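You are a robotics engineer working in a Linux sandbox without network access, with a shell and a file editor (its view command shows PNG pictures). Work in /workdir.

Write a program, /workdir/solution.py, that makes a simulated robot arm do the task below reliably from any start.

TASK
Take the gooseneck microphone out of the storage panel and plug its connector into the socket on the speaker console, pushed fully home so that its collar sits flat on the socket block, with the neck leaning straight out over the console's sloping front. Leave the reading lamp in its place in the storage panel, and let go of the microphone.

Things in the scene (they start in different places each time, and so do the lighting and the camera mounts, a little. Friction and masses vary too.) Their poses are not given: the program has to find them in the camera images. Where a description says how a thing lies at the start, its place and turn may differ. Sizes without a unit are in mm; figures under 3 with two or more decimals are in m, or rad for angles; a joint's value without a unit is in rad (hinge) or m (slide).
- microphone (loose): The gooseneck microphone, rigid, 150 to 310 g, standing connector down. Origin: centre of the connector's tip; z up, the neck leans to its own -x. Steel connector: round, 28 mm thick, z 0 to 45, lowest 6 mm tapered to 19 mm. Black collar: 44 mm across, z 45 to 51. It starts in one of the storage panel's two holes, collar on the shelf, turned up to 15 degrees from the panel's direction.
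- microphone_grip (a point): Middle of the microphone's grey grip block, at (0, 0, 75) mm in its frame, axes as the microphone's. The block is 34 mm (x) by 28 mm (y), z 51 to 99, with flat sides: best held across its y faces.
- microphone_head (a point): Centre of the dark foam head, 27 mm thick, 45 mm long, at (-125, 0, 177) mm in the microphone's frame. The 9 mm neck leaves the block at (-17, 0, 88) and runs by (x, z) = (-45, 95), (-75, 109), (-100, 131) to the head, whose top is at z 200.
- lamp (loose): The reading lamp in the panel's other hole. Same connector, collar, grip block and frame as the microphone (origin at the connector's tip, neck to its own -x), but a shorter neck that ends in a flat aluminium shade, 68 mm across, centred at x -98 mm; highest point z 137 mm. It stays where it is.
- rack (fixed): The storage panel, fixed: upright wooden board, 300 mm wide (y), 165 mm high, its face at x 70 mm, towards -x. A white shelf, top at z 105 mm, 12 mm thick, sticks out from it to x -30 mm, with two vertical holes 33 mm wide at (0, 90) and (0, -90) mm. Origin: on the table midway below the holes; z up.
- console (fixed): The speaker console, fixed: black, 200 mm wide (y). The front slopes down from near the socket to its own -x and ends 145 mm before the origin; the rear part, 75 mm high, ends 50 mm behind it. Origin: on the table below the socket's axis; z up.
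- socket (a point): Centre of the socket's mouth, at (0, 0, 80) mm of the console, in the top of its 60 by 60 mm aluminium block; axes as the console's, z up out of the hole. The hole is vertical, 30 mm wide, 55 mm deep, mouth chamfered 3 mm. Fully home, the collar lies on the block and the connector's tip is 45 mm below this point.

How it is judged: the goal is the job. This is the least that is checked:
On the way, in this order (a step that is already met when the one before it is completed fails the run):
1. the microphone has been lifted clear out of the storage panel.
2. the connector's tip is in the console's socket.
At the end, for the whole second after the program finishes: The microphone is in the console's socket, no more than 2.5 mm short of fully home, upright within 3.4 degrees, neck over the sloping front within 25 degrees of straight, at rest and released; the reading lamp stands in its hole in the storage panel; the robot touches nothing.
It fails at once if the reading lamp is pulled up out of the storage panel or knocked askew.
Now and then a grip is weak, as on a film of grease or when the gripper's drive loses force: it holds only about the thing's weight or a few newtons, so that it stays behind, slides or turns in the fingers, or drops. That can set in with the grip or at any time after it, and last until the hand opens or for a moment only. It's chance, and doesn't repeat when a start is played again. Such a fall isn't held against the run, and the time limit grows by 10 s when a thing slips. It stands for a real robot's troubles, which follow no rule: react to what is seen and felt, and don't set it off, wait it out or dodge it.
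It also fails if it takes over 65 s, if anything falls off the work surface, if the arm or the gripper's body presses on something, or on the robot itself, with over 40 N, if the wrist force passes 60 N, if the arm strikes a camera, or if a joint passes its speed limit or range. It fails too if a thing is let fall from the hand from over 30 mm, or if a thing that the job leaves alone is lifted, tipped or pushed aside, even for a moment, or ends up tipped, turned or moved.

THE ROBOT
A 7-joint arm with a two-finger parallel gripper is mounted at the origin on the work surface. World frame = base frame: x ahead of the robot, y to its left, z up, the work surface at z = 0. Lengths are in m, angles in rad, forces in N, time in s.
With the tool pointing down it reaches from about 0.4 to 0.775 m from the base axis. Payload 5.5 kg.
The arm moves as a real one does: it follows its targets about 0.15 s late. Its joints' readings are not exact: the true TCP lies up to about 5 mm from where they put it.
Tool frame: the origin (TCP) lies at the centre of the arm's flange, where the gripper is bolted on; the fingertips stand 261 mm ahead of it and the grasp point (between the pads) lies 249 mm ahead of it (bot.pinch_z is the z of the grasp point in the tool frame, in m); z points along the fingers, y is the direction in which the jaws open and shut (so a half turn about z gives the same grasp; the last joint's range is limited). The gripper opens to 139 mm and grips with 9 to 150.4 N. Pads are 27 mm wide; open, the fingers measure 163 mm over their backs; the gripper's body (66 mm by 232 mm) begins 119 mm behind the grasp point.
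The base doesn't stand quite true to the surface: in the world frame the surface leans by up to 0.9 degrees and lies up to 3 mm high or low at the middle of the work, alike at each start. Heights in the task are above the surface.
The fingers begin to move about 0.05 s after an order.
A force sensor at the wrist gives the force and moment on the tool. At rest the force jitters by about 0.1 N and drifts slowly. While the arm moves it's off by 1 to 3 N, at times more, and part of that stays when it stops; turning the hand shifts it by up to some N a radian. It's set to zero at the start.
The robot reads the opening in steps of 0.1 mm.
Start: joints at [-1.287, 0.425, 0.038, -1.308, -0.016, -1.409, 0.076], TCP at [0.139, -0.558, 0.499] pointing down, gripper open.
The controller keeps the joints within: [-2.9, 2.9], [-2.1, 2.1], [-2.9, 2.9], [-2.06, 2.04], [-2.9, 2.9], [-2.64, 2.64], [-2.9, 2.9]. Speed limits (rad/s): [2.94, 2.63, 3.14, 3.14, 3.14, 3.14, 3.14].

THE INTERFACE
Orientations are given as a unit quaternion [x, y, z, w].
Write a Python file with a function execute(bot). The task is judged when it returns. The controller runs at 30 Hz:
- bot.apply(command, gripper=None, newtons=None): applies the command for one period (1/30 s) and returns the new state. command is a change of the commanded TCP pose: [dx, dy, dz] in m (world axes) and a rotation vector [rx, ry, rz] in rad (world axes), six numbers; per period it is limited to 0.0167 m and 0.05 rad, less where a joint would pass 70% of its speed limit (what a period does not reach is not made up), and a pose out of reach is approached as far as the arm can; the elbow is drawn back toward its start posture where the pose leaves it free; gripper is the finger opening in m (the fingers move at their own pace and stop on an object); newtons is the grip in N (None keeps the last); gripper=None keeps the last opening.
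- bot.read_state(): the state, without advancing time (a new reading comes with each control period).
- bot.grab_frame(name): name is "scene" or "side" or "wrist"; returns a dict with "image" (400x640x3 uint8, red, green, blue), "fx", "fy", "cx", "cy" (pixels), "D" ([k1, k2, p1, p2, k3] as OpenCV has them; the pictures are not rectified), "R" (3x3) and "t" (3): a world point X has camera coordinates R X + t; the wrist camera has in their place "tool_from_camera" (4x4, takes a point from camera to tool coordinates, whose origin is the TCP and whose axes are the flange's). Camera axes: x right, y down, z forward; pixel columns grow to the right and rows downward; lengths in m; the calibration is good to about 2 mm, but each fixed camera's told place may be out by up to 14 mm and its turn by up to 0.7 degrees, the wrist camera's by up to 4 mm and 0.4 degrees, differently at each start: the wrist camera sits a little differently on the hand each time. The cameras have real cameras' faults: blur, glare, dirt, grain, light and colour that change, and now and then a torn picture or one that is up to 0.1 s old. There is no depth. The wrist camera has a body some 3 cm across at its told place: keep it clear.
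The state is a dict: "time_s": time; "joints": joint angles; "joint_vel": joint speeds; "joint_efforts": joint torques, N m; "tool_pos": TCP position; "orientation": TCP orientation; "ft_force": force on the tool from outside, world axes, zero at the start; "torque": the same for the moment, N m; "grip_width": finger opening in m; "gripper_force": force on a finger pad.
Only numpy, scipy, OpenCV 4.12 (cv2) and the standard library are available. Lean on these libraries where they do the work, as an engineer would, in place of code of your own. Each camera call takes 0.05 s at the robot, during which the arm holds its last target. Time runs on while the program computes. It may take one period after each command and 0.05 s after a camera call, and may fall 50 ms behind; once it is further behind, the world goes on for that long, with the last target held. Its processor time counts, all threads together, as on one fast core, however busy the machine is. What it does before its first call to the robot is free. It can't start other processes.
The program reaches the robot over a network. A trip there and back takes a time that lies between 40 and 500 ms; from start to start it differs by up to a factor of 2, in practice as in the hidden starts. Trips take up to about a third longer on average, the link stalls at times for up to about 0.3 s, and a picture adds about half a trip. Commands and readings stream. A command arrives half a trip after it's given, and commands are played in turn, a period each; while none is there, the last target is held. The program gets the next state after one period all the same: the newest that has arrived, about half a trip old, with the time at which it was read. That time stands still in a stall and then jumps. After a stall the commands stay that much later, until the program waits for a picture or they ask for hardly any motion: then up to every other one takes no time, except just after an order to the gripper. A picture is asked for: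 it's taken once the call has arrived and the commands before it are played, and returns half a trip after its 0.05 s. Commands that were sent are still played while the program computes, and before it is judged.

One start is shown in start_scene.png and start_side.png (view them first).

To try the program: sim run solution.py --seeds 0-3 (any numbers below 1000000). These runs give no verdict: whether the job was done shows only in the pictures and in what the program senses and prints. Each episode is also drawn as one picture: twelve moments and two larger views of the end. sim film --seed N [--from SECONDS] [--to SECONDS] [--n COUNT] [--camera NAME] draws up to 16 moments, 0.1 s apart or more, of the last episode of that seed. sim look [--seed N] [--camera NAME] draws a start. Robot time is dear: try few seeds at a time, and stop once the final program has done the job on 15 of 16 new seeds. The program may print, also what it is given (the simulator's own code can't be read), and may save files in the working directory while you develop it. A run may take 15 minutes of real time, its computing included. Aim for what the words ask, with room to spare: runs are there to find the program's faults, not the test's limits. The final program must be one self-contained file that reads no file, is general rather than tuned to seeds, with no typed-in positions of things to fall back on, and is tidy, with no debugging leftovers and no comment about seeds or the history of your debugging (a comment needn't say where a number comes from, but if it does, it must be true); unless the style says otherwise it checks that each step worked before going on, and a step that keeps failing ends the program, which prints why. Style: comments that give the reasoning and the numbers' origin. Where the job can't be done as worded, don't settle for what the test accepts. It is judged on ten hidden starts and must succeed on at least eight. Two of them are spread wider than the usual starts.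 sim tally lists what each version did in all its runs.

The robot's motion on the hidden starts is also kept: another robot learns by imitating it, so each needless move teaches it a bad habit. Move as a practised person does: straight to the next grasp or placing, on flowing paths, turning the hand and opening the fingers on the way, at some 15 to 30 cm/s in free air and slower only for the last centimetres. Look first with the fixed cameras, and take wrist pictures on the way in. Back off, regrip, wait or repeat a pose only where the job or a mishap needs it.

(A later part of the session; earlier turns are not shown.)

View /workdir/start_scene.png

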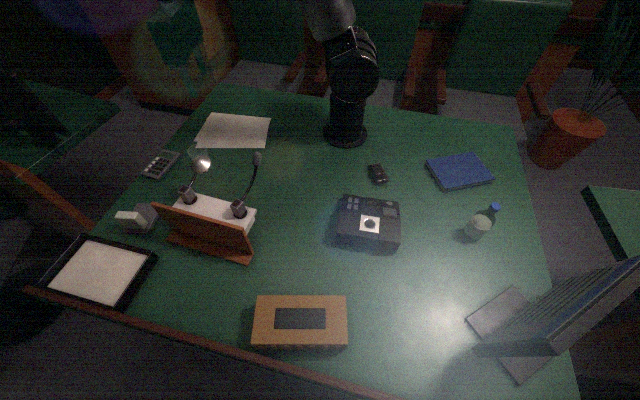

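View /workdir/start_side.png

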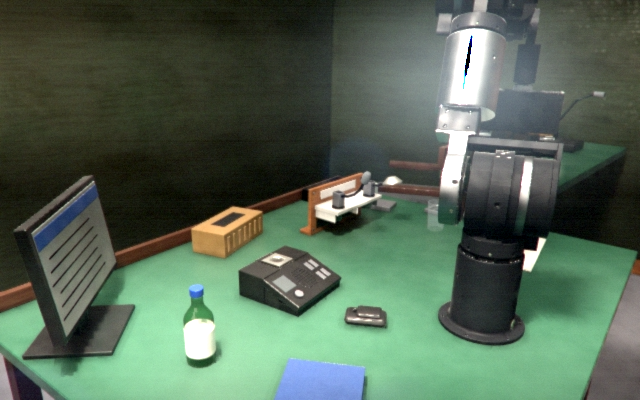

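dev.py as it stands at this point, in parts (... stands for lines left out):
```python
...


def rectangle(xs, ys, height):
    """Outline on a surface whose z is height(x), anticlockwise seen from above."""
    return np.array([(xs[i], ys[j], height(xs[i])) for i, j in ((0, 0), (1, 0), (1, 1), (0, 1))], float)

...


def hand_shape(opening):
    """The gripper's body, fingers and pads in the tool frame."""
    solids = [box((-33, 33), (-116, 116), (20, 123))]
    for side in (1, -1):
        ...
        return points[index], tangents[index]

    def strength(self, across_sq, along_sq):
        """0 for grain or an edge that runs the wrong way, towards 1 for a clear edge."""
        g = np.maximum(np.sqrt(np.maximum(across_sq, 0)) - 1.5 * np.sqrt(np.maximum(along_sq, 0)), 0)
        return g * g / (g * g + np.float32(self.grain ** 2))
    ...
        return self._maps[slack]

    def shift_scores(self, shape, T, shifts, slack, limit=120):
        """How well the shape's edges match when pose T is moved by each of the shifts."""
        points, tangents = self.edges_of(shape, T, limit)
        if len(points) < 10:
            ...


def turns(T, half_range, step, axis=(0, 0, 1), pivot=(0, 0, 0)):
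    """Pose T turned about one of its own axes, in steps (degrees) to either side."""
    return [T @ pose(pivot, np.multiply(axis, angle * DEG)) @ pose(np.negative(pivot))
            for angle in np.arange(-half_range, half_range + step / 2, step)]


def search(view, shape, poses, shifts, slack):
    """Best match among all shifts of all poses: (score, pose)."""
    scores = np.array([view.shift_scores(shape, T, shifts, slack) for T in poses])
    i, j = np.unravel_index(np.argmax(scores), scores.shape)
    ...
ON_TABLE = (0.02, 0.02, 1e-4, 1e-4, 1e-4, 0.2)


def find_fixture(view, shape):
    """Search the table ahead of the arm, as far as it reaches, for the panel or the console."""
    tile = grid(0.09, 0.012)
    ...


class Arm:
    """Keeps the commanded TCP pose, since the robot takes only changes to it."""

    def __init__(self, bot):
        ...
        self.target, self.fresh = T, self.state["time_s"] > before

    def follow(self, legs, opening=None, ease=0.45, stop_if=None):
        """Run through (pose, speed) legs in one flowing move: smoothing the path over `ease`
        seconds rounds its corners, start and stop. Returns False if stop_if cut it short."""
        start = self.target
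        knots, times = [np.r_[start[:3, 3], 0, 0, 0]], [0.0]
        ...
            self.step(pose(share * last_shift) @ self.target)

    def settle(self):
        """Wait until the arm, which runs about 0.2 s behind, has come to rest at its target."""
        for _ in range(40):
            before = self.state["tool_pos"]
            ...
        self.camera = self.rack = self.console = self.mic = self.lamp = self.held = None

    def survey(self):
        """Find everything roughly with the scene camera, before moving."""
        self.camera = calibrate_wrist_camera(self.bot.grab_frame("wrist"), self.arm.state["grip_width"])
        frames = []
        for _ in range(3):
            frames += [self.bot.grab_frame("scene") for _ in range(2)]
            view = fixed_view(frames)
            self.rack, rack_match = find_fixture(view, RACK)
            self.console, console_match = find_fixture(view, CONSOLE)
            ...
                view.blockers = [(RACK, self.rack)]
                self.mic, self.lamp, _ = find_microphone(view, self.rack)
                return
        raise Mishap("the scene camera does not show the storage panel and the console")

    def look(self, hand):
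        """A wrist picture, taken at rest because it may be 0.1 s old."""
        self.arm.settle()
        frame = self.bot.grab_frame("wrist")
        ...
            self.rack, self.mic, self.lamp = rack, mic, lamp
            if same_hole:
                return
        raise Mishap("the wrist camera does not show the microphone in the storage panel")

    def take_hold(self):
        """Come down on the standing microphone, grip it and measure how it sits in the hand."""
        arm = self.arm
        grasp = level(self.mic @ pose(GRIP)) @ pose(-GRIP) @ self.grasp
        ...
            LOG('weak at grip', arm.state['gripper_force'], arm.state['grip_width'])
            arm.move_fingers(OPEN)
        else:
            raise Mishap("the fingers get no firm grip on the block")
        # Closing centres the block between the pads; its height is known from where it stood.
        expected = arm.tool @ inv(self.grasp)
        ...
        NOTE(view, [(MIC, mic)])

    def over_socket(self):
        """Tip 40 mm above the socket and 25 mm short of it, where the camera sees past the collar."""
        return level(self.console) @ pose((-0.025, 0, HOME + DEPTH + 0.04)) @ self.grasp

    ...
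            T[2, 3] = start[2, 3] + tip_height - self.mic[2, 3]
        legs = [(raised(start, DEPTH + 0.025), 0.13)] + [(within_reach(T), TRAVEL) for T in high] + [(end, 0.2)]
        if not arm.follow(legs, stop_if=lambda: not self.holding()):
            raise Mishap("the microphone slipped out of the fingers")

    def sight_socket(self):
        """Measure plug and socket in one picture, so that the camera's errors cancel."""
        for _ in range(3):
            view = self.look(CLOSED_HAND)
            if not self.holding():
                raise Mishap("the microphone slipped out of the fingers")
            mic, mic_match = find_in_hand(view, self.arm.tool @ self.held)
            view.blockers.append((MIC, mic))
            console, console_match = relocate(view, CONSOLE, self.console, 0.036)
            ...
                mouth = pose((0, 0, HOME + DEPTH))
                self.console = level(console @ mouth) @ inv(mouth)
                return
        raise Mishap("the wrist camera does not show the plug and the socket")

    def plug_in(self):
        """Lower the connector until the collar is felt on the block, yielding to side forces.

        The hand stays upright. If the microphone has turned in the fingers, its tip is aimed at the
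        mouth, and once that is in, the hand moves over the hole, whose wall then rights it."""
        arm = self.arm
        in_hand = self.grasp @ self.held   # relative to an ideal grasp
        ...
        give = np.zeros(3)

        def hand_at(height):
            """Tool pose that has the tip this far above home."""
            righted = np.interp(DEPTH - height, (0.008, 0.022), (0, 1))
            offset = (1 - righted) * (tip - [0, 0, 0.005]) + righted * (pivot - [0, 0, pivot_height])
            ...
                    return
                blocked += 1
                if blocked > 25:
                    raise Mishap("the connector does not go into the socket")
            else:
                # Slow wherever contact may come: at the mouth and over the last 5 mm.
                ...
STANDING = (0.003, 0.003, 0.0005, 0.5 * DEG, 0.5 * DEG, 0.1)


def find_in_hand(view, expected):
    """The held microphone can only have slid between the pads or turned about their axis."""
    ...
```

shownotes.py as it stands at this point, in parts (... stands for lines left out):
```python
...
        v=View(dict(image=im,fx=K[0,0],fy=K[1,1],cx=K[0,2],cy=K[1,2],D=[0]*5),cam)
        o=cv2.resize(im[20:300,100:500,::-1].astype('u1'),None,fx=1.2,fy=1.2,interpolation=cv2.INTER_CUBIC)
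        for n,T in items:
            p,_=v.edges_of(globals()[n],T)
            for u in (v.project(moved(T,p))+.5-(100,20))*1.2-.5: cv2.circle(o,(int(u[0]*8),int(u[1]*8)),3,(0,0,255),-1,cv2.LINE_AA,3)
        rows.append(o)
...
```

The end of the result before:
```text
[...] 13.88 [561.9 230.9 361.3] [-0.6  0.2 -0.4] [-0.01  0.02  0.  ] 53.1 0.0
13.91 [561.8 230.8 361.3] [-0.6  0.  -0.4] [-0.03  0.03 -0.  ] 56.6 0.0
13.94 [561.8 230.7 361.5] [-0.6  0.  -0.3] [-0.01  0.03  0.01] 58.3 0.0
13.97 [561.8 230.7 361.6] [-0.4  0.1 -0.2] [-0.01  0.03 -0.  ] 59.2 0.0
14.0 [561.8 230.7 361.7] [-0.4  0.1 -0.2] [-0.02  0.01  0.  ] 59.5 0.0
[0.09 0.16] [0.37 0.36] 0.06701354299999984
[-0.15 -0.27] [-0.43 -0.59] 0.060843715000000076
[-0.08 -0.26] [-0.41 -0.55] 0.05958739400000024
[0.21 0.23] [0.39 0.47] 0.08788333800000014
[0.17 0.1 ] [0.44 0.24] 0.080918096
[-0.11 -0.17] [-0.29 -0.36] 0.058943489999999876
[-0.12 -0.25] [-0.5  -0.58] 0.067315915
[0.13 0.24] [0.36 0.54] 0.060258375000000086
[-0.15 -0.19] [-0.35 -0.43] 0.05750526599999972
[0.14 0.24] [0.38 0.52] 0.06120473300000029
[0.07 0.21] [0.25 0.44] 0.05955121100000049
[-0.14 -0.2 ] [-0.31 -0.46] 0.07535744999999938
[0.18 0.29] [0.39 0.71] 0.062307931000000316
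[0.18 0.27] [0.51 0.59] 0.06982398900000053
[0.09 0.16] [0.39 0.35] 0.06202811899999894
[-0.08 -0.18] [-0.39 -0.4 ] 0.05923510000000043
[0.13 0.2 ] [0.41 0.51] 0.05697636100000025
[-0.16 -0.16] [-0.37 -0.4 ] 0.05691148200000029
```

```bash
cd /workdir; cat > solution.py <<'E'
"""Move the gooseneck microphone from the storage panel to the speaker console's socket.

Things are found by matching the edges of simple solid models to the pictures, which holds up
under changes of light and colour. The scene camera gives rough places; one wrist picture on the
way to the grasp and one on the way to the socket give exact ones; the last millimetres are felt.
Poses are 4x4 matrices in the world frame, in metres, unless a comment says otherwise.
"""
import itertools

import cv2
import numpy as np
from numpy.linalg import inv, norm
from scipy.ndimage import convolve1d
from scipy.optimize import least_squares
from scipy.spatial import ConvexHull
from scipy.spatial.transform import Rotation

cv2.setNumThreads(1)   # every thread's time is charged to the robot's clock
MM = 1e-3
DEG = np.pi / 180


# ------------------------------------------------------------------ geometry

def pose(xyz=(0, 0, 0), rotvec=(0, 0, 0)):
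    T = np.eye(4)
    T[:3, :3] = cv2.Rodrigues(np.array(rotvec, float))[0]
    T[:3, 3] = xyz
    return T


def flat_pose(x, y, yaw, z=0.0):
    return pose((x, y, z), (0, 0, yaw))


def yaw_of(T):
    return np.arctan2(T[1, 0], T[0, 0])


def turn_of(T):
    return Rotation.from_matrix(T[:3, :3]).as_rotvec()


def upright(T, height):
    """Pose T stood upright about the point at this height on its own z axis."""
    x, y, z = moved(T, (0, 0, height))
    return flat_pose(x, y, yaw_of(T), z - height)


def raised(T, height):
    return pose((0, 0, height)) @ T


def between(A, B, share):
    T = pose(rotvec=share * turn_of(B @ inv(A))) @ A
    T[:3, 3] = A[:3, 3] + share * (B[:3, 3] - A[:3, 3])
    return T


def distance_across(A, B):
    return norm(A[:2, 3] - B[:2, 3])


def moved(T, points):
    return np.asarray(points) @ T[:3, :3].T + T[:3, 3]


def unit(v):
    return v / (norm(v, axis=-1, keepdims=True) + 1e-12)


def box(xs, ys, zs):
    return np.array(list(itertools.product(xs, ys, zs)), float)


def ring(centre, radius, axis=(0, 0, 1), n=16):
    """Points on a circle about an axis that lies in the x-z plane."""
    side = np.array([0.0, 1.0, 0.0])
    other = np.cross(side, unit(np.array(axis, float)))
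    a = np.linspace(0, 2 * np.pi, n, endpoint=False)[:, None]
    return np.array(centre) + radius * (np.cos(a) * other + np.sin(a) * side)


def rod(a, b, radius_a, radius_b=None, n=16):
    axis = np.subtract(b, a)
    return np.vstack([ring(a, radius_a, axis, n), ring(b, radius_b or radius_a, axis, n)])


def rectangle(xs, ys, height):
    """Outline on a surface whose z is height(x), anticlockwise seen from above."""
    return np.array([(xs[i], ys[j], height(xs[i])) for i, j in ((0, 0), (1, 0), (1, 1), (0, 1))], float)


class Shape:
    """Convex solids and outlines drawn on them (given in mm), kept as points along their edges."""

    def __init__(self, solids, outlines=(), spacing=3):
        edges, planes = [], []
        for corners in solids:
            hull = ConvexHull(corners)
            normals = hull.equations[:, :3]
            planes.append(np.unique(hull.equations.round(5), axis=0))
            for i, neighbours in enumerate(hull.neighbors):
                for k, j in enumerate(neighbours):
                    if i < j and normals[i] @ normals[j] < 0.999:
                        a, b = corners[np.delete(hull.simplices[i], k)]
                        edges.append((a, b, normals[i], normals[j]))
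        for corners in outlines:
            normal = unit(np.cross(corners[1] - corners[0], corners[2] - corners[1]))
            edges += [(a, b, normal, normal) for a, b in zip(corners, np.roll(corners, -1, axis=0))]
        rows = []
        for a, b, n1, n2 in edges:
            count, tangent = max(1, round(norm(b - a) / spacing)), unit(b - a)
            rows += [((a + (b - a) * (i + 0.5) / count) * MM, tangent, n1, n2) for i in range(count)]
        self.points, self.tangents, self.n1, self.n2 = np.array(rows).transpose(1, 0, 2)
        # Corners and drawn outlines always show; the shallow edges of round parts only in silhouette.
        bend = np.sum(self.n1 * self.n2, axis=1)
        self.sharp = (bend < 0.6) | (bend > 0.9999)
        self.planes = np.vstack(planes) * [1, 1, 1, MM]
        self.first_plane = np.cumsum([0] + [len(p) for p in planes[:-1]])

    def hides(self, points, eye, grow):
        """Which points' lines of sight pass through one of the solids, grown by `grow`."""
        normals, offsets = self.planes[:, :3], self.planes[:, 3] - grow
        at_point = (points @ normals.T + offsets).astype(np.float32)
        rate = (normals @ eye + offsets).astype(np.float32) - at_point
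        crossing = -at_point / np.where(np.abs(rate) < 1e-9, 1e-9, rate)
        enters = np.maximum.reduceat(np.where(rate <= -1e-9, crossing, 0), self.first_plane, axis=1)
        leaves = np.minimum.reduceat(np.where(rate > -1e-9, crossing, 1), self.first_plane, axis=1)
        return np.any(np.maximum(enters, 0) < np.minimum(leaves, 1), axis=1)

    def seen_edges(self, eye):
        sight = eye - self.points
        front1, front2 = np.sum(sight * self.n1, axis=1) > 0, np.sum(sight * self.n2, axis=1) > 0
        index = np.flatnonzero((front1 != front2) | (front1 & self.sharp))
        # Shrunk a little, a solid does not hide its own edges.
        index = index[~self.hides(self.points[index], eye, -0.4 * MM)]
        return self.points[index], self.tangents[index]


# -------------------------------------------------------------------- models
# Sizes are the task's, less about 0.5 to 2 mm where an edge is bevelled. What it does not give
# (the board's thickness and foot, the shelf's width, the blocks' caps, the console's front and
# controls, the fingers) was measured in wrist pictures; the outlines of the foam head and of the
# lamp's neck and shade are estimates.

def console_slope(x):
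    return 77 + (x + 31) * 53 / 114


PLUG = [rod((0, 0, 0), (0, 0, 6), 9.5, 14), rod((0, 0, 6), (0, 0, 45), 14),
        rod((0, 0, 45), (0, 0, 51), 22), box((-16.5, 16.5), (-13.5, 13.5), (51, 98.7))]
CAP = rectangle((-12, 12), (-10, 10), lambda x: 99.5)
NECK_LINE = [(-17, 0, 88), (-45, 0, 95), (-75, 0, 109), (-100, 0, 131), (-116, 0, 159)]
HEAD_AXIS = np.array([-0.45, 0, 0.89])
HEAD = np.vstack([ring((-125, 0, 177) + along * HEAD_AXIS, radius, HEAD_AXIS, 12)
                  for along, radius in ((-22, 6), (-17, 11), (-9, 13.5), (9, 13.5), (17, 11), (22, 6))])
NECK_AND_HEAD = [rod(a, b, 4.5, n=8) for a, b in zip(NECK_LINE, NECK_LINE[1:])] + [HEAD]

MIC = Shape(PLUG + NECK_AND_HEAD, [CAP])
MIC_TOP = Shape(NECK_AND_HEAD)
LAMP_TOP = Shape([rod((-17, 0, 88), (-68, 0, 108), 4.5, n=8), rod((-98, 0, 110), (-98, 0, 135), 34, 14)])
PANEL = Shape([box((70.5, 81), (-149.5, 149.5), (10, 165)), box((70, 120), (-150, 150), (0, 10)),
               box((-30, 70), (-130, 130), (93, 105))], spacing=8)
CONSOLE = Shape(
    [np.vstack([box((-34.5, 49), (-97.8, 97.8), (0, 75)), box((-145,), (-100, 100), (0, 24))]),
     box((-30, 30), (-30, 30), (74, 80))],
    [ring((0, 0, 80), 17), rectangle((-96.3, -52.2), (42.7, 88.5), console_slope)]
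    + [rectangle(xs, ys, console_slope) for xs in ((-124.7, -96), (-85, -56)) for ys in ((-79, -65), (-56.7, -42.7))],
    spacing=5)

DEPTH = 0.045                    # the connector, from tip to collar
MOUTH = 0.080                    # height of the socket's mouth
GRIP = np.array([0, 0, 0.075])   # middle of the grip block


def hand_shape(opening):
    """The gripper's body, fingers and pads in the tool frame."""
    solids = [box((-33, 33), (-116, 116), (20, 123))]
    for side in (1, -1):
        face, inner, tip, root = side * (opening / MM / 2 + np.array([0.7, 3.3, 12.6, 15.8]))
        solids += [np.vstack([box((-13.4, 13.4), (inner, tip), (261,)), box((-13.4, 13.4), (inner, root), (160,))]),
                   box((-12.5, 12.5), (face, inner), (195, 261))]
    return Shape(solids)


# ------------------------------------------------------------- edge matching

class View:
    """One rectified picture, its camera's pose, and the strength and direction of its edges."""
    DIRECTIONS = 8

    def __init__(self, frame, camera):
        self.camera = camera
        self.K = np.array([[frame["fx"], 0, frame["cx"]], [0, frame["fy"], frame["cy"]], [0, 0, 1]])
        self.image = cv2.undistort(frame["image"], self.K, np.array(frame["D"], float))
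        # The square root evens out the contrast of edges in light and in shade.
        smooth = cv2.GaussianBlur(cv2.sqrt(self.image.astype(np.float32) + 4), (0, 0), 0.8)
        gx, gy = (cv2.Sobel(smooth, cv2.CV_32F, *order, scale=1 / 8) for order in ((1, 0), (0, 1)))
        # Structure tensor over the three colours, so that an edge of hue alone counts too.
        mean = np.full((1, 3), 1 / 3, np.float32)
        self.tensor = cv2.merge([cv2.transform(g, mean) for g in (gx * gx, gx * gy, gy * gy)])
        # Most of a picture is plain, so its median gradient is the grain an edge has to beat.
        # Rows from 280 on are left out: in wrist pictures the gripper's body fills them.
        sample = self.tensor[:280:4, ::4]
        self.grain = np.float32(0.05 + 1.5 * np.sqrt(np.median(sample[..., 0] + sample[..., 2])))
        self.blockers = []   # (shape, pose) of things that may stand in the line of sight
        self._maps = {}

    def project(self, points):
        p = moved(inv(self.camera), points) @ self.K.T
        return p[:, :2] / np.maximum(p[:, 2:], MM)

    def normals(self, points, tangents):
        along = unit(self.project(points + tangents * MM) - self.project(points))
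        return along[:, ::-1] * [1, -1]

    def edges_of(self, shape, T, limit):
        """Up to `limit` of the shape's edge points that are seen at pose T, in the shape's frame."""
        eye = self.camera[:3, 3]
        local_eye = moved(inv(T), eye)
        points, tangents = shape.seen_edges(local_eye)
        world = moved(T, points)
        pixels = self.project(world)
        keep = np.all((pixels > 6) & (pixels < np.array(self.image.shape[1::-1]) - 7), axis=1)
        # An edge seen end-on has no direction in the picture.
        keep &= np.abs(np.sum(unit(local_eye - points) * tangents, axis=1)) < 0.97
        for other, T_other in self.blockers:
            back = inv(T_other)
            keep &= ~other.hides(moved(back, world), moved(back, eye), 1 * MM)
        index = np.flatnonzero(keep)
        if len(index) > limit:
            index = index[np.linspace(0, len(index) - 1, limit).astype(int)]
        return points[index], tangents[index]

    def strength(self, across_squared, along_squared):
        """0 for grain or an edge that runs the wrong way, towards 1 for a clear edge."""
        g = np.maximum(np.sqrt(np.maximum(across_squared, 0)) - 1.5 * np.sqrt(np.maximum(along_squared, 0)), 0)
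        return g * g / (g * g + self.grain ** 2)

    def edge_maps(self, slack):
        """Edge strength for each direction, spread by `slack` pixels to suit a search's step."""
        if slack not in self._maps:
            maps = []
            for angle in np.arange(self.DIRECTIONS) * np.pi / self.DIRECTIONS:
                c, s = np.cos(angle), np.sin(angle)
                across_along = np.array([[c * c, 2 * c * s, s * s], [s * s, -2 * c * s, c * c]])
                m = self.strength(*cv2.split(cv2.transform(self.tensor, across_along)))
                m = cv2.blur(cv2.dilate(m, np.ones((2 * slack - 1,) * 2, np.uint8)), (3, 3))
                # Busy patches match anything: count only what stands out from the surroundings.
                maps.append(m - 0.7 * cv2.blur(m, (21, 21)))
            self._maps[slack] = np.array(maps)
        return self._maps[slack]

    def shift_scores(self, shape, T, shifts, slack):
        """How well the shape's edges match when pose T is moved by each of the shifts."""
        points, tangents = self.edges_of(shape, T, 120)
        if len(points) < 10:
            return np.zeros(len(shifts))
        world = moved(T, points)
        nx, ny = self.normals(world, tangents @ T[:3, :3].T).T
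        direction = np.round(np.arctan2(ny, nx) / np.pi * self.DIRECTIONS).astype(np.int32) % self.DIRECTIONS
        to_pixels = self.K @ self.camera[:3, :3].T
        base = ((world - self.camera[:3, 3]) @ to_pixels.T).astype(np.float32)
        step = (shifts @ to_pixels.T).astype(np.float32)
        u, v, w = (step[:, i, None] + base[:, i] for i in range(3))
        maps = self.edge_maps(slack)
        _, rows, columns = maps.shape
        u = np.clip(u / w + 0.5, 0, columns - 1).astype(np.int32)
        v = np.clip(v / w + 0.5, 0, rows - 1).astype(np.int32)
        return maps.take((direction * rows + v) * columns + u).mean(axis=1)

    def nearest_edges(self, pixels, normals, reach):
        """Distance along each normal to the best edge within `reach` pixels, and its strength."""
        steps = np.arange(-reach - 0.5, reach + 0.75, 0.5)
        samples = (pixels[:, None] + normals[:, None] * steps[:, None]).astype(np.float32)
        xx, xy, yy = cv2.split(cv2.remap(self.tensor, samples, None, cv2.INTER_CUBIC))
        c, s = normals[:, :1], normals[:, 1:]
        across = c * c * xx + 2 * c * s * xy + s * s * yy
        before, here, after, steps = across[:, :-2], across[:, 1:-1], across[:, 2:], steps[1:-1]
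        strength = self.strength(across, xx + yy - across)[:, 1:-1] * ((here >= before) & (here > after))
        best = np.arange(len(pixels)), np.argmax(strength * np.exp(-0.5 * (steps / reach) ** 2), axis=1)
        parabola_top = 0.25 * (after - before)[best] / np.maximum((2 * here - before - after)[best], 1e-9)
        return steps[best[1]] + np.clip(parabola_top, -0.5, 0.5), strength[best]


def grid(half_width, step):
    axis = np.arange(-half_width, half_width + step / 2, step)
    return box(axis, axis, [0])


def turns(T, half_range, step, axis=(0, 0, 1), pivot=(0, 0, 0)):
    """Pose T turned about one of its own axes, in steps (degrees) to either side."""
    return [T @ pose(pivot, np.multiply(axis, angle * DEG)) @ pose(np.negative(pivot))
            for angle in np.arange(-half_range, half_range + step / 2, step)]


def search(view, shape, poses, shifts, slack=1):
    """Best match among all shifts of all poses: (score, pose)."""
    scores = np.array([view.shift_scores(shape, T, shifts, slack) for T in poses])
    i, j = np.unravel_index(np.argmax(scores), scores.shape)
    return scores[i, j], pose(shifts[j]) @ poses[i]


def refine(view, shape, T, shift_mm, turn_deg, pivot=(0, 0, 0), prior=None, reaches=(4, 2.5, 1.5)):
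    """Least-squares fit of pose T to the picture's edges. shift_mm and turn_deg say how far the
    pose is likely to be from the prior (T by default), along and about its own axes at the pivot.
    Returns the pose and its match: the share of the shape's edges found where it puts them."""
    points, tangents = view.edges_of(shape, T, 350)
    if len(points) < 10:
        return T, 0.0
    centre, to_origin = (T if prior is None else prior) @ pose(pivot), pose(np.negative(pivot))
    spread = np.r_[np.multiply(shift_mm, MM), np.multiply(turn_deg, DEG)]

    def placed(x):
        return centre @ pose(*(x * spread).reshape(2, 3)) @ to_origin

    def edges_near(x, reach):
        T = placed(x)
        world = moved(T, points)
        pixels, normals = view.project(world), view.normals(world, tangents @ T[:3, :3].T)
        return pixels, normals, *view.nearest_edges(pixels, normals, reach)

    def misfit(x, reach, pixels, normals, distance, strength):
        error = np.sum((view.project(moved(placed(x), points)) - pixels) * normals, axis=1) - distance
        # Levels off beyond a third of the reach, so that wrongly paired edges count little.
        tamed = np.arcsinh(error * 3 / reach) * reach / 3 / (1 + (error / reach) ** 2) ** 0.25
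        return np.r_[strength * tamed, x]

    offset = inv(centre) @ T @ pose(pivot)
    x = np.r_[offset[:3, 3], turn_of(offset)] / spread
    for reach in reaches:
        # The solver sizes its first step from x, which therefore must not be vanishingly small.
        x = least_squares(misfit, x + 1e-3, method="lm", max_nfev=22, args=(reach, *edges_near(x, reach))).x
    *_, distance, strength = edges_near(x, 2)
    return placed(x), np.mean(strength * np.exp(-0.5 * distance ** 2))


# ------------------------------------------------------------ finding things

# In trials true fits matched 0.42 to 0.85, and the microphone fitted to an empty hand 0.16.
GOOD_MATCH = 0.35


def scene_view(frames):
    """Averaging a fixed camera's pictures lessens the grain and the harm of a torn one."""
    frame = dict(frames[0], image=np.mean([f["image"] for f in frames], axis=0, dtype=np.float32))
    camera_from_world = np.eye(4)
    camera_from_world[:3, :3], camera_from_world[:3, 3] = frame["R"], frame["t"]
    return View(frame, inv(camera_from_world))


def calibrate_wrist_camera(frame, opening):
    """The hand is in the picture and its shape is known, which shows how the camera really sits."""
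    told = np.array(frame["tool_from_camera"])
    view, hand = View(frame, told), hand_shape(opening)
    _, T = search(view, hand, [np.eye(4)], grid(0.005, 0.0005))
    # Half the stated limits of the mounting error, 4 mm and 0.4 degrees.
    T, match = refine(view, hand, T, (2, 2, 2), (0.2, 0.2, 0.2), pivot=told[:3, 3], prior=np.eye(4))
    return inv(T) @ told if match > GOOD_MATCH else told


def find_fixture(view, shape):
    """Search the table ahead of the arm for the panel or the console, its front within 45 degrees
    of -x. It goes by tiles of 190 mm, within each of which the same edges face the camera."""
    tile = grid(0.09, 0.012)
    rough = [search(view, shape, turns(flat_pose(x, y, 0), 45, 9), tile, slack=2)
             for x, y in itertools.product(np.arange(2, 5) * 0.19, np.arange(-2, 3) * 0.19)]
    rough.sort(key=lambda found: -found[0])
    fine = [search(view, shape, turns(T, 6, 2), grid(0.012, 0.003)) for _, T in rough[:3]]
    _, T = max(fine, key=lambda found: found[0])
    return refine(view, shape, T, (20, 20, 0.1), (0.01, 0.01, 10), reaches=(2, 1.5))


def relocate_fixture(view, shape, T):
    """Correct a fixture's pose in a wrist picture. The scene camera's 14 mm and 0.7 degrees come to
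    some 30 mm on the table. Height and lean are fitted too: the table is up to 3 mm and
    0.9 degrees out, and the arm's readings up to 5 mm."""
    _, T = search(view, shape, turns(flat_pose(*T[:2, 3], yaw_of(T)), 4, 2), grid(0.036, 0.003), slack=2)
    return refine(view, shape, T, (50, 50, 5), (0.3, 0.3, 15), pivot=(0, 0, MOUTH))


def find_in_panel(view, panel):
    """Try both ways of standing microphone and lamp in the holes, on their necks and heads alone
    since the rest is alike. Returns the microphone's pose and by how much its way wins."""
    def best_in_hole(shape, side):
        tip = panel @ pose((0, 0.09 * side, 0.105 - DEPTH))
        # They start up to 15 degrees from straight, with 2.5 mm of play.
        return search(view, shape, turns(tip, 21, 3), grid(0.003, 0.0015))

    ways = []
    for side in (1, -1):
        score, mic = best_in_hole(MIC_TOP, side)
        ways.append((score + best_in_hole(LAMP_TOP, -side)[0], mic))
    worse, better = sorted(ways, key=lambda way: way[0])
    return better[1], better[0] - worse[0]


def fit_standing(view, T, turn_range, height_mm):
    """The microphone standing in a hole near pose T; height_mm is the doubt about its height."""
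    _, T = search(view, MIC, turns(T, turn_range, 3), grid(0.005, 0.001))
    return refine(view, MIC, T, (3, 3, height_mm), (0.5, 0.5, 6), pivot=(0, 0, DEPTH))


def find_in_hand(view, expected):
    """A held microphone can only have slid between the pads or turned about their axis. One picture
    tells depth poorly, so a slip is believed only if it fits clearly better than no slip."""
    unmoved, unmoved_match = refine(view, MIC, expected, (1, 0.5, 1), (0.2, 0.7, 0.2), pivot=GRIP)
    # 36 mm down is where the block leaves the fingertips, 12 mm up where the collar meets them.
    slides = box(np.arange(-12, 13), [0], np.arange(-36, 13, 2)) * MM @ expected[:3, :3].T
    _, T = search(view, MIC, turns(expected, 30, 3, (0, 1, 0), GRIP), slides)
    slipped, slipped_match = refine(view, MIC, T, (3, 0.5, 3), (0.2, 2, 0.2), pivot=GRIP, reaches=(2.5, 1.5))
    return (slipped, slipped_match) if slipped_match > unmoved_match + 0.06 else (unmoved, unmoved_match)


# -------------------------------------------------------------------- motion

PERIOD = 1 / 30
TRAVEL = 0.27     # m/s in free air
TURN_RATE = 0.9   # rad/s, well inside the 1.5 rad/s a command may ask for


def within_reach(T):
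    """Draw a high waypoint in or out to where the arm is neither stretched nor folded. By its joint
    readings the stretched arm has its TCP about 0.87 m from a point 0.11 m above the base."""
    T = T.copy()
    radius = norm(T[:2, 3])
    T[:2, 3] *= np.clip(radius, 0.40, np.sqrt(0.84 ** 2 - (T[2, 3] - 0.11) ** 2)) / radius
    return T


class Arm:
    """Keeps the commanded TCP pose, since the robot takes only changes to it."""

    def __init__(self, bot):
        self.bot = bot
        self.state = bot.read_state()
        self.target = self.tool
        self.fresh = True   # false while the link stalls and the state is an old one

    @property
    def tool(self):
        return pose(self.state["tool_pos"], Rotation.from_quat(self.state["orientation"]).as_rotvec())

    def step(self, T=None, opening=None, newtons=None):
        T = self.target if T is None else T
        before = self.state["time_s"]
        change = np.r_[T[:3, 3] - self.target[:3, 3], turn_of(T @ inv(self.target))]
        self.state = self.bot.apply(change, opening, newtons)
        self.target, self.fresh = T, self.state["time_s"] > before

    def follow(self, legs, opening=None, newtons=None, ease=0.45, stop_if=None):
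        """Run through (pose, speed) legs in one flowing move: smoothing the path over `ease`
        seconds rounds its start, corners and end. Returns False if stop_if cut it short."""
        start = self.target
        knots, times = [np.r_[start[:3, 3], 0, 0, 0]], [0.0]
        for T, speed in legs:
            knots.append(np.r_[T[:3, 3], turn_of(T @ inv(start))])
            shift, turn = norm((knots[-1] - knots[-2]).reshape(2, 3), axis=1)
            times.append(times[-1] + max(shift / speed, turn / TURN_RATE, 1e-3))
        clock = np.arange(-ease / 2, times[-1] + ease / 2 + PERIOD, PERIOD)
        path = np.column_stack([np.interp(clock, times, column) for column in np.transpose(knots)])
        window = np.hanning(2 * round(ease / PERIOD / 2) + 1)
        for point in convolve1d(path, window / window.sum(), axis=0, mode="nearest")[1:]:
            shift = point[:3] - self.target[:3, 3]
            self.step(pose(point[:3], point[3:]) @ pose(rotvec=turn_of(start)), opening, newtons)
            opening = newtons = None   # the gripper keeps its last order
            if stop_if and stop_if():
                for share in (0.75, 0.5, 0.25):   # brake without a jolt
                    self.step(pose(share * shift) @ self.target)
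                return False
        return True

    def settle(self):
        """Wait until the arm, which runs about 0.2 s behind, has come to rest at its target."""
        for _ in range(45):
            before = self.state["tool_pos"]
            self.step()
            here = self.state["tool_pos"]
            if self.fresh and norm(here - before) < 0.25 * MM and norm(here - self.target[:3, 3]) < 3 * MM:
                return
        self.target = self.tool   # it cannot get there: carry on from where it is

    def move_fingers(self, opening, newtons=None):
        """Open or close until the fingers are there or have closed on something."""
        self.step(None, opening, newtons)
        for _ in range(45):
            before = self.state["grip_width"]
            self.step()
            width = self.state["grip_width"]
            pressing = self.fresh and abs(width - before) < 0.3 * MM and self.state["gripper_force"] > 1
            if abs(width - opening) < 4 * MM or (pressing and opening < width):
                return


# ----------------------------------------------------------------------- job

BLOCK_WIDTH = 0.028
OPEN = 0.06   # 16 mm to spare on each side of the block
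OPEN_HAND, CLOSED_HAND = hand_shape(OPEN), hand_shape(BLOCK_WIDTH)
# The pads were seen to hold about twice the grip force. The light grip still carries the 3 N
# microphone with ease, but slides long before the wrist's 60 N however late a stop arrives.
FIRM_GRIP, LIGHT_GRIP = 25, 10
TRIES = 3      # pictures or closings before a step counts as failed
ATTEMPTS = 5   # fresh starts after a mishap


class Mishap(Exception):
    """A step did not work, but the job can be taken up again."""


class Failure(Exception):
    """The job cannot go on."""


class Job:
    def __init__(self, bot):
        self.bot, self.arm = bot, Arm(bot)
        # Tool pose in the microphone's frame for the grasp: from above, the camera opposite the neck.
        self.grasp = pose(GRIP, (np.pi, 0, 0)) @ pose((0, 0, -bot.pinch_z))
        self.camera = None       # the wrist camera in the tool frame
        self.panel = self.console = None
        self.mic = None          # where the microphone last stood
        self.held = None         # the microphone in the tool frame, while it is held
        self.in_panel = True     # it has not yet been brought to the console
        self.lost_at = None      # tool pose when the fingers were last found empty

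    @property
    def home(self):
        """The microphone's pose when plugged in."""
        return self.console @ pose((0, 0, MOUTH - DEPTH))

    def holding(self):
        return abs(self.arm.state["grip_width"] - BLOCK_WIDTH) < 4 * MM

    def grip_weak(self):
        return self.arm.state["gripper_force"] < 0.7 * FIRM_GRIP

    def lost(self):
        """Whether the fingers are empty. The first such reading also tells where it happened."""
        if self.held is not None and not self.holding():
            self.held, self.lost_at = None, self.arm.tool
        return self.held is None

    def check_held(self):
        if self.lost():
            raise Mishap("the microphone slipped out of the fingers")

    def look(self, hand):
        """A wrist picture, taken at rest because it may be 0.1 s old."""
        self.arm.settle()
        frame = self.bot.grab_frame("wrist")
        self.arm.state = self.bot.read_state()
        view = View(frame, self.arm.tool @ self.camera)
        view.blockers.append((hand, self.arm.tool))
        return view

    def survey(self):
        """Find everything roughly with the scene camera, before moving."""
        self.camera = calibrate_wrist_camera(self.bot.grab_frame("wrist"), self.arm.state["grip_width"])
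        frames = []
        for _ in range(TRIES):
            frames += [self.bot.grab_frame("scene") for _ in range(2)]
            view = scene_view(frames)
            self.panel, panel_match = find_fixture(view, PANEL)
            self.console, console_match = find_fixture(view, CONSOLE)
            if min(panel_match, console_match) > GOOD_MATCH:
                self.mic, _ = find_in_panel(view, self.panel)
                return
        raise Failure("the scene camera does not show the storage panel and the console")

    def go_to_panel(self):
        """Look from 55 mm short of the microphone and 165 mm above the grasp: the camera sees block,
        neck and lamp from there, and the fingertips pass 28 mm above the foam head."""
        for _ in range(TRIES):
            above = within_reach(upright(self.mic, 0) @ pose((-0.055, 0, 0.165)) @ self.grasp)
            vias = [between(self.arm.target, above, share) for share in (1 / 3, 2 / 3)]
            for via in vias:
                via[2, 3] = above[2, 3]
            self.arm.follow([(within_reach(T), TRAVEL) for T in vias + [above]], OPEN, ease=0.6)
            view = self.look(OPEN_HAND)
            panel, panel_match = relocate_fixture(view, PANEL, self.panel)
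            view.blockers.append((PANEL, panel))
            mic, margin = find_in_panel(view, panel)
            mic, mic_match = fit_standing(view, mic, 3, 0.5)
            # Lifting the lamp would end the job. In trials the right way won by 0.24 or more.
            if min(panel_match, mic_match) > GOOD_MATCH and margin > 0.1:
                same_hole = distance_across(mic, self.mic) < 0.09
                self.panel, self.mic = panel, mic
                if same_hole:
                    return
        raise Failure("the wrist camera does not show the microphone in the storage panel")

    def take_hold(self):
        """Come down on the standing microphone, grip it and measure how it sits in the hand."""
        arm = self.arm
        grasp = upright(self.mic, GRIP[2]) @ self.grasp
        # The fingertips reach the block's top 36 mm above the grasp; be in line well before.
        legs = [(raised(grasp, height), speed) for height, speed in ((0.065, 0.22), (0.015, 0.15))
                if arm.target[2, 3] > grasp[2, 3] + height]
        arm.follow(legs + [(grasp, 0.07)])
        arm.settle()
        for _ in range(TRIES):
            arm.move_fingers(0, FIRM_GRIP)
            view = self.look(CLOSED_HAND)
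            if self.holding() and not self.grip_weak():
                # Closing centres the block between the pads; its height is known from where it stood.
                expected = arm.tool @ inv(self.grasp)
                expected[2, 3] = self.mic[2, 3]
                mic, match = refine(view, MIC, expected, (2, 0.5, 0.5), (0.2, 0.7, 0.2), pivot=GRIP)
                self.held = inv(arm.tool) @ (mic if match > GOOD_MATCH else expected)
                return
            print("The grip is not firm; closing again.")
            arm.move_fingers(OPEN)
        self.lost_at = arm.tool
        raise Mishap("the fingers get no firm grip on the block")

    def before_socket(self):
        """Tip 40 mm above the socket and 25 mm short of it, where the camera sees past the collar."""
        return self.home @ pose((-0.025, 0, DEPTH + 0.04)) @ self.grasp

    def carry_to_console(self):
        """Straight up out of the hole, over the panel and down to the console, in one move."""
        arm, start, end = self.arm, self.arm.target, self.before_socket()
        mic_y, console_y = ((inv(self.panel) @ T)[1, 3] for T in (self.mic, self.console))
        # The tip passes 30 mm above the lamp (197 mm) if that is in the way, else above the board (165 mm).
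        tip_height = 0.03 + (0.197 if mic_y * console_y < 0 else 0.165)
        # The way down starts 40 mm past the end of the 300 mm board.
        past_panel = np.clip((0.19 * np.sign(console_y) - mic_y) / (console_y - mic_y), 0.1, 0.85)
        high = [between(start, end, share) for share in (0.06, past_panel)]
        for T in high:
            T[2, 3] = start[2, 3] + tip_height - (0.105 - DEPTH)
        legs = [(raised(start, DEPTH + 0.025), 0.13)] + [(within_reach(T), TRAVEL) for T in high] + [(end, 0.2)]

        def weak_over_hole():
            return self.grip_weak() and distance_across(arm.target, start) < 2 * MM

        if arm.follow(legs, stop_if=lambda: self.lost() or weak_over_hole()):
            self.in_panel = False
            return
        # A failing grip would not last the trip: stand the microphone back while the hole is below.
        arm.settle()
        self.check_held()
        arm.follow([(start, 0.06)], newtons=LIGHT_GRIP, stop_if=self.lost)
        arm.settle()
        self.held, self.lost_at = None, arm.tool
        raise Mishap("the grip went weak during the lift")

    def draw_back(self):
        """Up from the socket to the viewing place, for another go."""
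        start, end = self.arm.target, self.before_socket()
        self.arm.follow([(raised(start, end[2, 3] - start[2, 3]), 0.1), (end, 0.1)],
                        newtons=FIRM_GRIP, stop_if=self.lost)
        self.check_held()

    def sight_socket(self):
        """Measure plug and socket in one picture, so that the camera's errors cancel."""
        for _ in range(TRIES):
            view = self.look(CLOSED_HAND)
            self.check_held()
            mic, mic_match = find_in_hand(view, self.arm.tool @ self.held)
            view.blockers.append((MIC, mic))
            console, console_match = relocate_fixture(view, CONSOLE, self.console)
            if min(mic_match, console_match) > GOOD_MATCH:
                self.held, self.console = inv(self.arm.tool) @ mic, upright(console, MOUTH)
                return
        raise Mishap("the wrist camera does not show the plug and the socket")

    def plug_in(self):
        """Lower the connector until the collar is felt on the block, yielding to side forces.

        The hand stays upright. If the microphone has turned in the fingers, its tip is aimed at the
        mouth; once that is in, the hand moves over the hole, whose wall rights it in the light grip."""
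        arm = self.arm
        slip = self.grasp @ self.held   # the microphone's pose relative to an ideal grasp
        tilt = np.arccos(min(slip[2, 2], 1))
        # It turns about the middle of the pads' contact, between the fingertips and the block's top.
        fingertips = moved(inv(slip), GRIP)[2] - 0.012
        tip_offset, pivot_offset = (moved(slip, (0, 0, z)) - (0, 0, z) for z in (0.005, (fingertips + 0.099) / 2))
        give = np.zeros(3)

        def hand_at(height):
            """Tool pose that has the tip this far above home."""
            # Taper and chamfer let a tilted tip in by 9 mm before both walls touch it.
            righted = np.interp(DEPTH - height, (0.009, 0.022), (0, 1))
            offset = (1 - righted) * tip_offset + righted * pivot_offset
            return pose(give) @ self.home @ pose((0, 0, height) - offset) @ self.grasp

        rest = arm.state["ft_force"]
        height = DEPTH + 0.007 + 0.01 * np.sin(tilt)   # a tilted tip's rim hangs lower
        arm.follow([(hand_at(height), 0.1)], newtons=LIGHT_GRIP, ease=0.35, stop_if=self.lost)
        top_speed = 0.04 if tilt < 3 * DEG else 0.014
        blocked = 0
        # The pictures put home within 5 mm. A weak grip may slide without contact being felt, so
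        # stop in any case before the fingertips, 12 mm above the collar, can land on it.
        while height > -0.007:
            self.check_held()
            arm.step(hand_at(height))
            if not arm.fresh:
                continue
            force = arm.state["ft_force"] - rest
            # The arm is stiff (of the order of 10 N/mm) and answers 0.2 s late, so it may yield only
            # slowly: 0.3 mm/s for each N beyond the sensor's 1.5 N of error.
            give[:2] += unit(force[:2]) * np.clip(norm(force[:2]) - 1.5, 0, 20) * 0.3 * MM * PERIOD
            if force[2] < 7:   # the weight coming off the wrist is 3 N at most
                # Slow wherever contact may come: at the mouth and over the last 5 mm.
                speeds = (0.012, top_speed, top_speed, min(top_speed, 0.02))
                height -= np.interp(height, (0.005, 0.012, 0.034, 0.041), speeds) * PERIOD
                continue
            # Take back what the command runs ahead of the arm, or the force goes on rising.
            height += max(arm.tool[2, 3] - arm.target[2, 3] - 0.3 * MM, 0)
            if height < 0.010:   # this deep, only the collar can stop it
                arm.step(hand_at(height))
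                return
            blocked += 1
            if blocked > 20:
                raise Mishap("the connector does not go into the socket")

    def let_go_and_look(self):
        """Open, go to 70 mm above the grasp (fingertips 34 mm above the block), and find the
        microphone in the hole over which it left the hand."""
        arm = self.arm
        fixture, spot = ((PANEL, self.panel), self.mic) if self.in_panel else ((CONSOLE, self.console), self.home)
        arm.move_fingers(OPEN)
        if self.held is None and distance_across(self.lost_at, spot) > 0.05:
            raise Failure("the microphone fell between panel and console, and cannot be picked up lying")
        self.held = None
        above = raised(upright(spot, GRIP[2]) @ self.grasp, 0.07)
        # Any sideways part is done high up, clear of the neck and the lamp.
        drop = arm.target[2, 3] - above[2, 3]
        via = raised(above, drop) if drop > 0 else raised(arm.target, -drop)
        arm.follow([(via, 0.18), (above, 0.18)])
        for _ in range(TRIES):
            view = self.look(OPEN_HAND)
            view.blockers.append(fixture)
            self.mic, match = fit_standing(view, spot, 45, 3)
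            if match > GOOD_MATCH:
                return
        raise Failure("the microphone is not seen standing in the hole under the hand")

    def plugged_in(self):
        """The picture tells height to about 4 mm, so it catches a plug that has stuck on the way
        in; that the collar is down was felt. The turn allowed is half the task's 25 degrees."""
        error = inv(self.home) @ self.mic
        return not self.in_panel and error[2, 3] < 0.006 and abs(yaw_of(error)) < 12 * DEG

    def run(self):
        self.survey()
        self.go_to_panel()
        for _ in range(ATTEMPTS):
            try:
                if self.held is None:
                    self.take_hold()
                if self.in_panel:
                    self.carry_to_console()
                else:
                    self.draw_back()
                self.sight_socket()
                self.plug_in()
            except Mishap as mishap:
                print(f"Mishap: {mishap}.")
                if not self.lost():
                    continue
            self.let_go_and_look()
            if self.plugged_in():
                return
        raise Failure(f"the microphone is still not plugged in after {ATTEMPTS} attempts")


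def execute(bot):
    try:
        Job(bot).run()
        print("The microphone is plugged in and released.")
    except Failure as failure:
        print(f"Stopped: {failure}.")
E
cat > dev_tail.py <<'E'

import pickle as _pk, time as _tm
_execute=execute
_rec={'frames':[],'states':[],'notes':[]}
def LOG(*a): print('  ',_rec['states'][-1][2]['time_s'] if _rec['states'] else 0,*[round(float(x),2) if isinstance(x,(float,np.floating)) else x for x in a])
def _wrap(name,shape):
    f=globals()[name]
    def g(v,*a):
        T,m=f(v,*a);ref=[x for x in a if isinstance(x,np.ndarray)];d=inv(ref[0])@T if ref else T
        LOG(name,m,d[:3,3]*1e3,turn_of(d)/DEG)
        sh=shape or ('PANEL' if a[0] is PANEL else 'CONSOLE')
        if name not in('find_fixture','find_in_panel'): _rec['notes'].append((v.image,v.K,v.camera,[(sh,T)]))
        return T,m
    globals()[name]=g
for n,s in (('find_fixture',0),('relocate_fixture',0),('find_in_panel','MIC'),('fit_standing','MIC'),('find_in_hand','MIC')): _wrap(n,s)
_pi=Job.plug_in
def _p(self):
    n=len(_rec['states']);_pi(self);F=np.array([s['ft_force'] for c,g,s in _rec['states'][n:]])
    LOG('seated',(inv(self.home)@self.arm.target@self.held)[:3,3]*1e3,'maxF',np.abs(F).max(0))
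Job.plug_in=_p
class _Bot:
    def __init__(s,b): s.b=b;s.pinch_z=b.pinch_z
    def read_state(s): return s.b.read_state()
    def apply(s,c,gripper=None,newtons=None):
        r=s.b.apply(c,gripper,newtons);_rec['states'].append((np.array(c),gripper,r));return r
    def grab_frame(s,n):
        f=s.b.grab_frame(n);_rec['frames'].append((n,f,s.b.read_state()));return f
def execute(bot):
    np.set_printoptions(precision=1,suppress=True,linewidth=200)
    try: _execute(_Bot(bot))
    finally:
        name=f'd/s{_tm.time_ns()}.pkl';_pk.dump(_rec,open(name,'wb'));print(name)
E
sed -i 's/v.edges_of(globals()\[n\],T)/v.edges_of(globals()[n],T,999)/' shownotes.py
# stress test: grasp deliberately crooked and high, unknown to the controller
cat > stress_tilt.py <<'E'
_th=Job.take_hold
def _t(self):
    g=self.grasp
    if getattr(self,'done',0): return _th(self)
    self.done=1;ang,up=[(16,.0),(10,.016),(-12,.008),(22,.01)][int(abs(self.mic[0,3])*1e5)%4];LOG('STRESS',ang,up)
    self.grasp=pose(GRIP+[0,0,up],(0,ang*DEG,0))@pose(-GRIP)@g
    _th(self);self.arm.follow([(raised(self.arm.target,.07),.1)]);self.grasp=g;self.held=inv(g)
    self.arm.follow([(raised(upright(self.mic,0)@g,.09),.1)])
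    cc=self.carry_to_console
    self.arm.follow([(raised(self.arm.target,.09),.2),(raised(self.before_socket(),.13),.25),(self.before_socket(),.2)]);self.in_panel=False
    self.draw_back=lambda s=self:(s.__dict__.pop('draw_back'))
Job.take_hold=_t
E
cat solution.py dev_tail.py > dev.py; cat dev.py stress_tilt.py > dev2.py; sim run dev.py --seeds 18-19 | grep -v drawn;  sim run dev2.py --seeds 20-23 | grep -v drawn
```

```text
seed 18: ran (16.49 s, 0.87 s of it while the program computed)
  peaks (forces smoothed over 0.04 s; joint_speed as a share of its limit): {'wrist_N': 17.28, 'joint_speed': 0.19}
  printed:
       0 find_fixture 0.7 [ 650.6 -139.7   -0. ] [  0.    0.  -10.1]
       0 find_fixture 0.77 [480.3 115.7  -0. ] [-0.  -0.   1.9]
       0 find_in_panel 0.45 [  3.2 -91.   60. ] [0. 0. 9.]
       3.8667 relocate_fixture 0.76 [-7.7 -4.5  2.9] [0.  0.3 0.4]
       3.8667 find_in_panel 0.29 [ -1.5 -90.3  60. ] [ 0. -0. 12.]
       3.8667 fit_standing 0.76 [ 1.9 -0.1 -0.1] [-0.2  0.1 -0.3]
       9.9 find_in_hand 0.6 [-0.6 -0.2  0.4] [ 0.   0.3 -0.1]
       9.9 relocate_fixture 0.67 [-13.7  -6.6   4.4] [-0.1  0.4  0.1]
       13.625 seated [-2.1  0.  -4.5] maxF [ 3.8  1.5 14.4]
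       14.925 fit_standing 0.72 [-0.8  0.2 -4. ] [-0.1  0.3 -0.4]
    The microphone is plugged in and released.
    d/s1799215681874840833.pkl
seed 19: ran (15.0 s, 0.99 s of it while the program computed)
  peaks (forces smoothed over 0.04 s; joint_speed as a share of its limit): {'wrist_N': 18.06, 'joint_speed': 0.17}
  printed:
       0 find_fixture 0.67 [ 576.5 -193.6    0. ] [-0.   0.  -9.8]
       0 find_fixture 0.8 [529.3 155.5   0. ] [-0.   0.   1.6]
       0 find_in_panel 0.51 [ -1.7 -88.8  60. ] [ 0.  0. -0.]
       3.2667 relocate_fixture 0.75 [ 6.4 -0.9  3.4] [ 0.   0.1 -0.3]
       3.2667 find_in_panel 0.39 [  0. -90.  60.] [ 0.  0. -3.]
       3.2667 fit_standing 0.76 [-0.1  0.1 -0.1] [-0.1 -0.   0.2]
       9.1333 find_in_hand 0.64 [ 1.4 -0.5 -0.3] [ 0.1 -0.2 -0. ]
       9.1333 relocate_fixture 0.79 [ 8.4 -4.9  2.2] [-0.2 -0.1 -0.3]
       12.2167 seated [-0.4  0.1  4.2] maxF [ 1.3  2.7 13.2]
       13.45 fit_standing 0.74 [-0.5  0.8 -1.8] [-0.4  0.  -0.3]
    The microphone is plugged in and released.
    d/s1799215683340039422.pkl
2 run
seed 20: ran (20.05 s, 0.92 s of it while the program computed)
  peaks (forces smoothed over 0.04 s; joint_speed as a share of its limit): {'wrist_N': 20.17, 'joint_speed': 0.32}
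  printed:
       0 find_fixture 0.67 [ 552.8 -339.5    0. ] [-0.   0.  -0.1]
       0 find_fixture 0.78 [455.4 201.8   0. ] [-0. -0. 13.]
       0 find_in_panel 0.54 [-0. 93. 60.] [-0. -0. -6.]
       3.5167 relocate_fixture 0.77 [ 2.7 10.5  4.6] [-0.2  0.2  0.6]
       3.5167 find_in_panel 0.43 [ 1.5 90.  60. ] [-0.  0. -6.]
       3.5167 fit_standing 0.74 [-1.  -0.1 -0.2] [-0.1  0.1  0.2]
       3.5167 STRESS -12 0.01
       11.8167 find_in_hand 0.77 [-17.   -0.2  -4.3] [-0.  12.8 -0. ]
       11.8167 relocate_fixture 0.73 [-6.   3.3  1.5] [-0.2  0.5  0.5]
       17.1333 seated [-18.1   0.3   3.5] maxF [ 4.5  1.8 15.9]
       18.4667 fit_standing 0.76 [-0.6 -0.1 -1.1] [-0.5  0.3 -0.4]
    The microphone is plugged in and released.
    d/s1799215702538458916.pkl
seed 21: ran (21.78 s, 0.91 s of it while the program computed)
  peaks (forces smoothed over 0.04 s; joint_speed as a share of its limit): {'wrist_N': 12.49, 'joint_speed': 0.33}
  printed:
       0 find_fixture 0.77 [618.4 226.7   0. ] [ 0.  -0.  -9.4]
       0 find_fixture 0.62 [ 636.8 -228.6    0. ] [ -0.    0.  -10.4]
       0 find_in_panel 0.47 [-3.2 91.  60. ] [-0.  0. 15.]
       5.3 relocate_fixture 0.79 [-2.  -0.4  1.9] [-0.2  0.3  0.1]
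       5.3 find_in_panel 0.36 [ 1.  93.2 60. ] [-0. -0. 15.]
       5.3 fit_standing 0.72 [-1.8 -2.3 -0.2] [-0.1  0.2 -1.2]
       5.3 STRESS -12 0.01
       13.6833 find_in_hand 0.65 [-17.6  -0.1  -9.6] [-0. 12. -0.]
       13.6833 relocate_fixture 0.75 [-1.2  9.2  3.9] [-0.1  0.1 -0.3]
       19.0417 seated [-17.5  -0.1   1.3] maxF [ 2.7  2.1 11.5]
       20.2417 fit_standing 0.76 [-0.  -0.5 -1.1] [-0.3 -0.1 -0.2]
    The microphone is plugged in and released.
    d/s1799215703428324449.pkl
seed 22: ran (22.67 s, 0.92 s of it while the program computed)
  peaks (forces smoothed over 0.04 s; joint_speed as a share of its limit): {'wrist_N': 18.08, 'joint_speed': 0.7}
  printed:
       0 find_fixture 0.7 [ 599.7 -207.5    0. ] [-0.   0.   3.2]
       0 find_fixture 0.76 [476.2 251.4  -0. ] [-0.   0.   9.3]
       0 find_in_panel 0.57 [  1.7 -87.1  60. ] [ 0.  0. -0.]
       3.4417 relocate_fixture 0.8 [11.7 -4.6  4.4] [-0.2  0.3  0.4]
       3.4417 find_in_panel 0.32 [  0.1 -88.5  60. ] [-0. -0. -0.]
       3.4417 fit_standing 0.71 [-0.8 -1.4 -0.1] [-0.1  0.1 -0.7]
       3.4417 STRESS 22 0.01
       14.45 find_in_hand 0.72 [ 39.2  -0.4 -15.4] [ -0.2 -20.5  -0. ]
       14.45 relocate_fixture 0.81 [ 8.3 -8.1  1.2] [-0.4 -0.1  0.5]
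       19.5833 seated [32.2 -0.3  3.8] maxF [ 6.   1.6 15.6]
       21.1167 fit_standing 0.64 [-0.1  0.1 -1.4] [-0.4  0.2 -3.6]
    The microphone is plugged in and released.
    d/s1799215703623736681.pkl
seed 23: ran (21.1 s, 0.94 s of it while the program computed)
  peaks (forces smoothed over 0.04 s; joint_speed as a share of its limit): {'wrist_N': 17.59, 'joint_speed': 0.31}
  printed:
       0 find_fixture 0.77 [ 581.8 -176.2   -0. ] [-0.   0.  10.4]
       0 find_fixture 0.83 [456.  334.2   0. ] [-0.   0.   7.3]
       0 find_in_panel 0.56 [  1.7 -88.8  60. ] [ 0. -0. -3.]
       3.6167 relocate_fixture 0.76 [ 3.5 -1.5  5. ] [-0.2  0.6  0.5]
       3.6167 find_in_panel 0.39 [  1.5 -90.3  60. ] [ 0. -0. -3.]
       3.6167 fit_standing 0.75 [-1.7  0.5 -0.2] [ 0.   0.1 -0.1]
       3.6167 STRESS -12 0.01
       12.625 find_in_hand 0.66 [-16.9  -0.1  -7.9] [-0.1 12.1 -0. ]
       12.625 relocate_fixture 0.81 [-1.8 -4.2 -0.7] [-0.3  0.8  0.7]
       18.2583 seated [-17.5   0.3   1.8] maxF [ 4.7  3.2 13.4]
       19.4917 fit_standing 0.76 [-0.8 -0.  -1.8] [-0.4  0.  -0.4]
    The microphone is plugged in and released.
    d/s1799215703548740797.pkl
4 run
```

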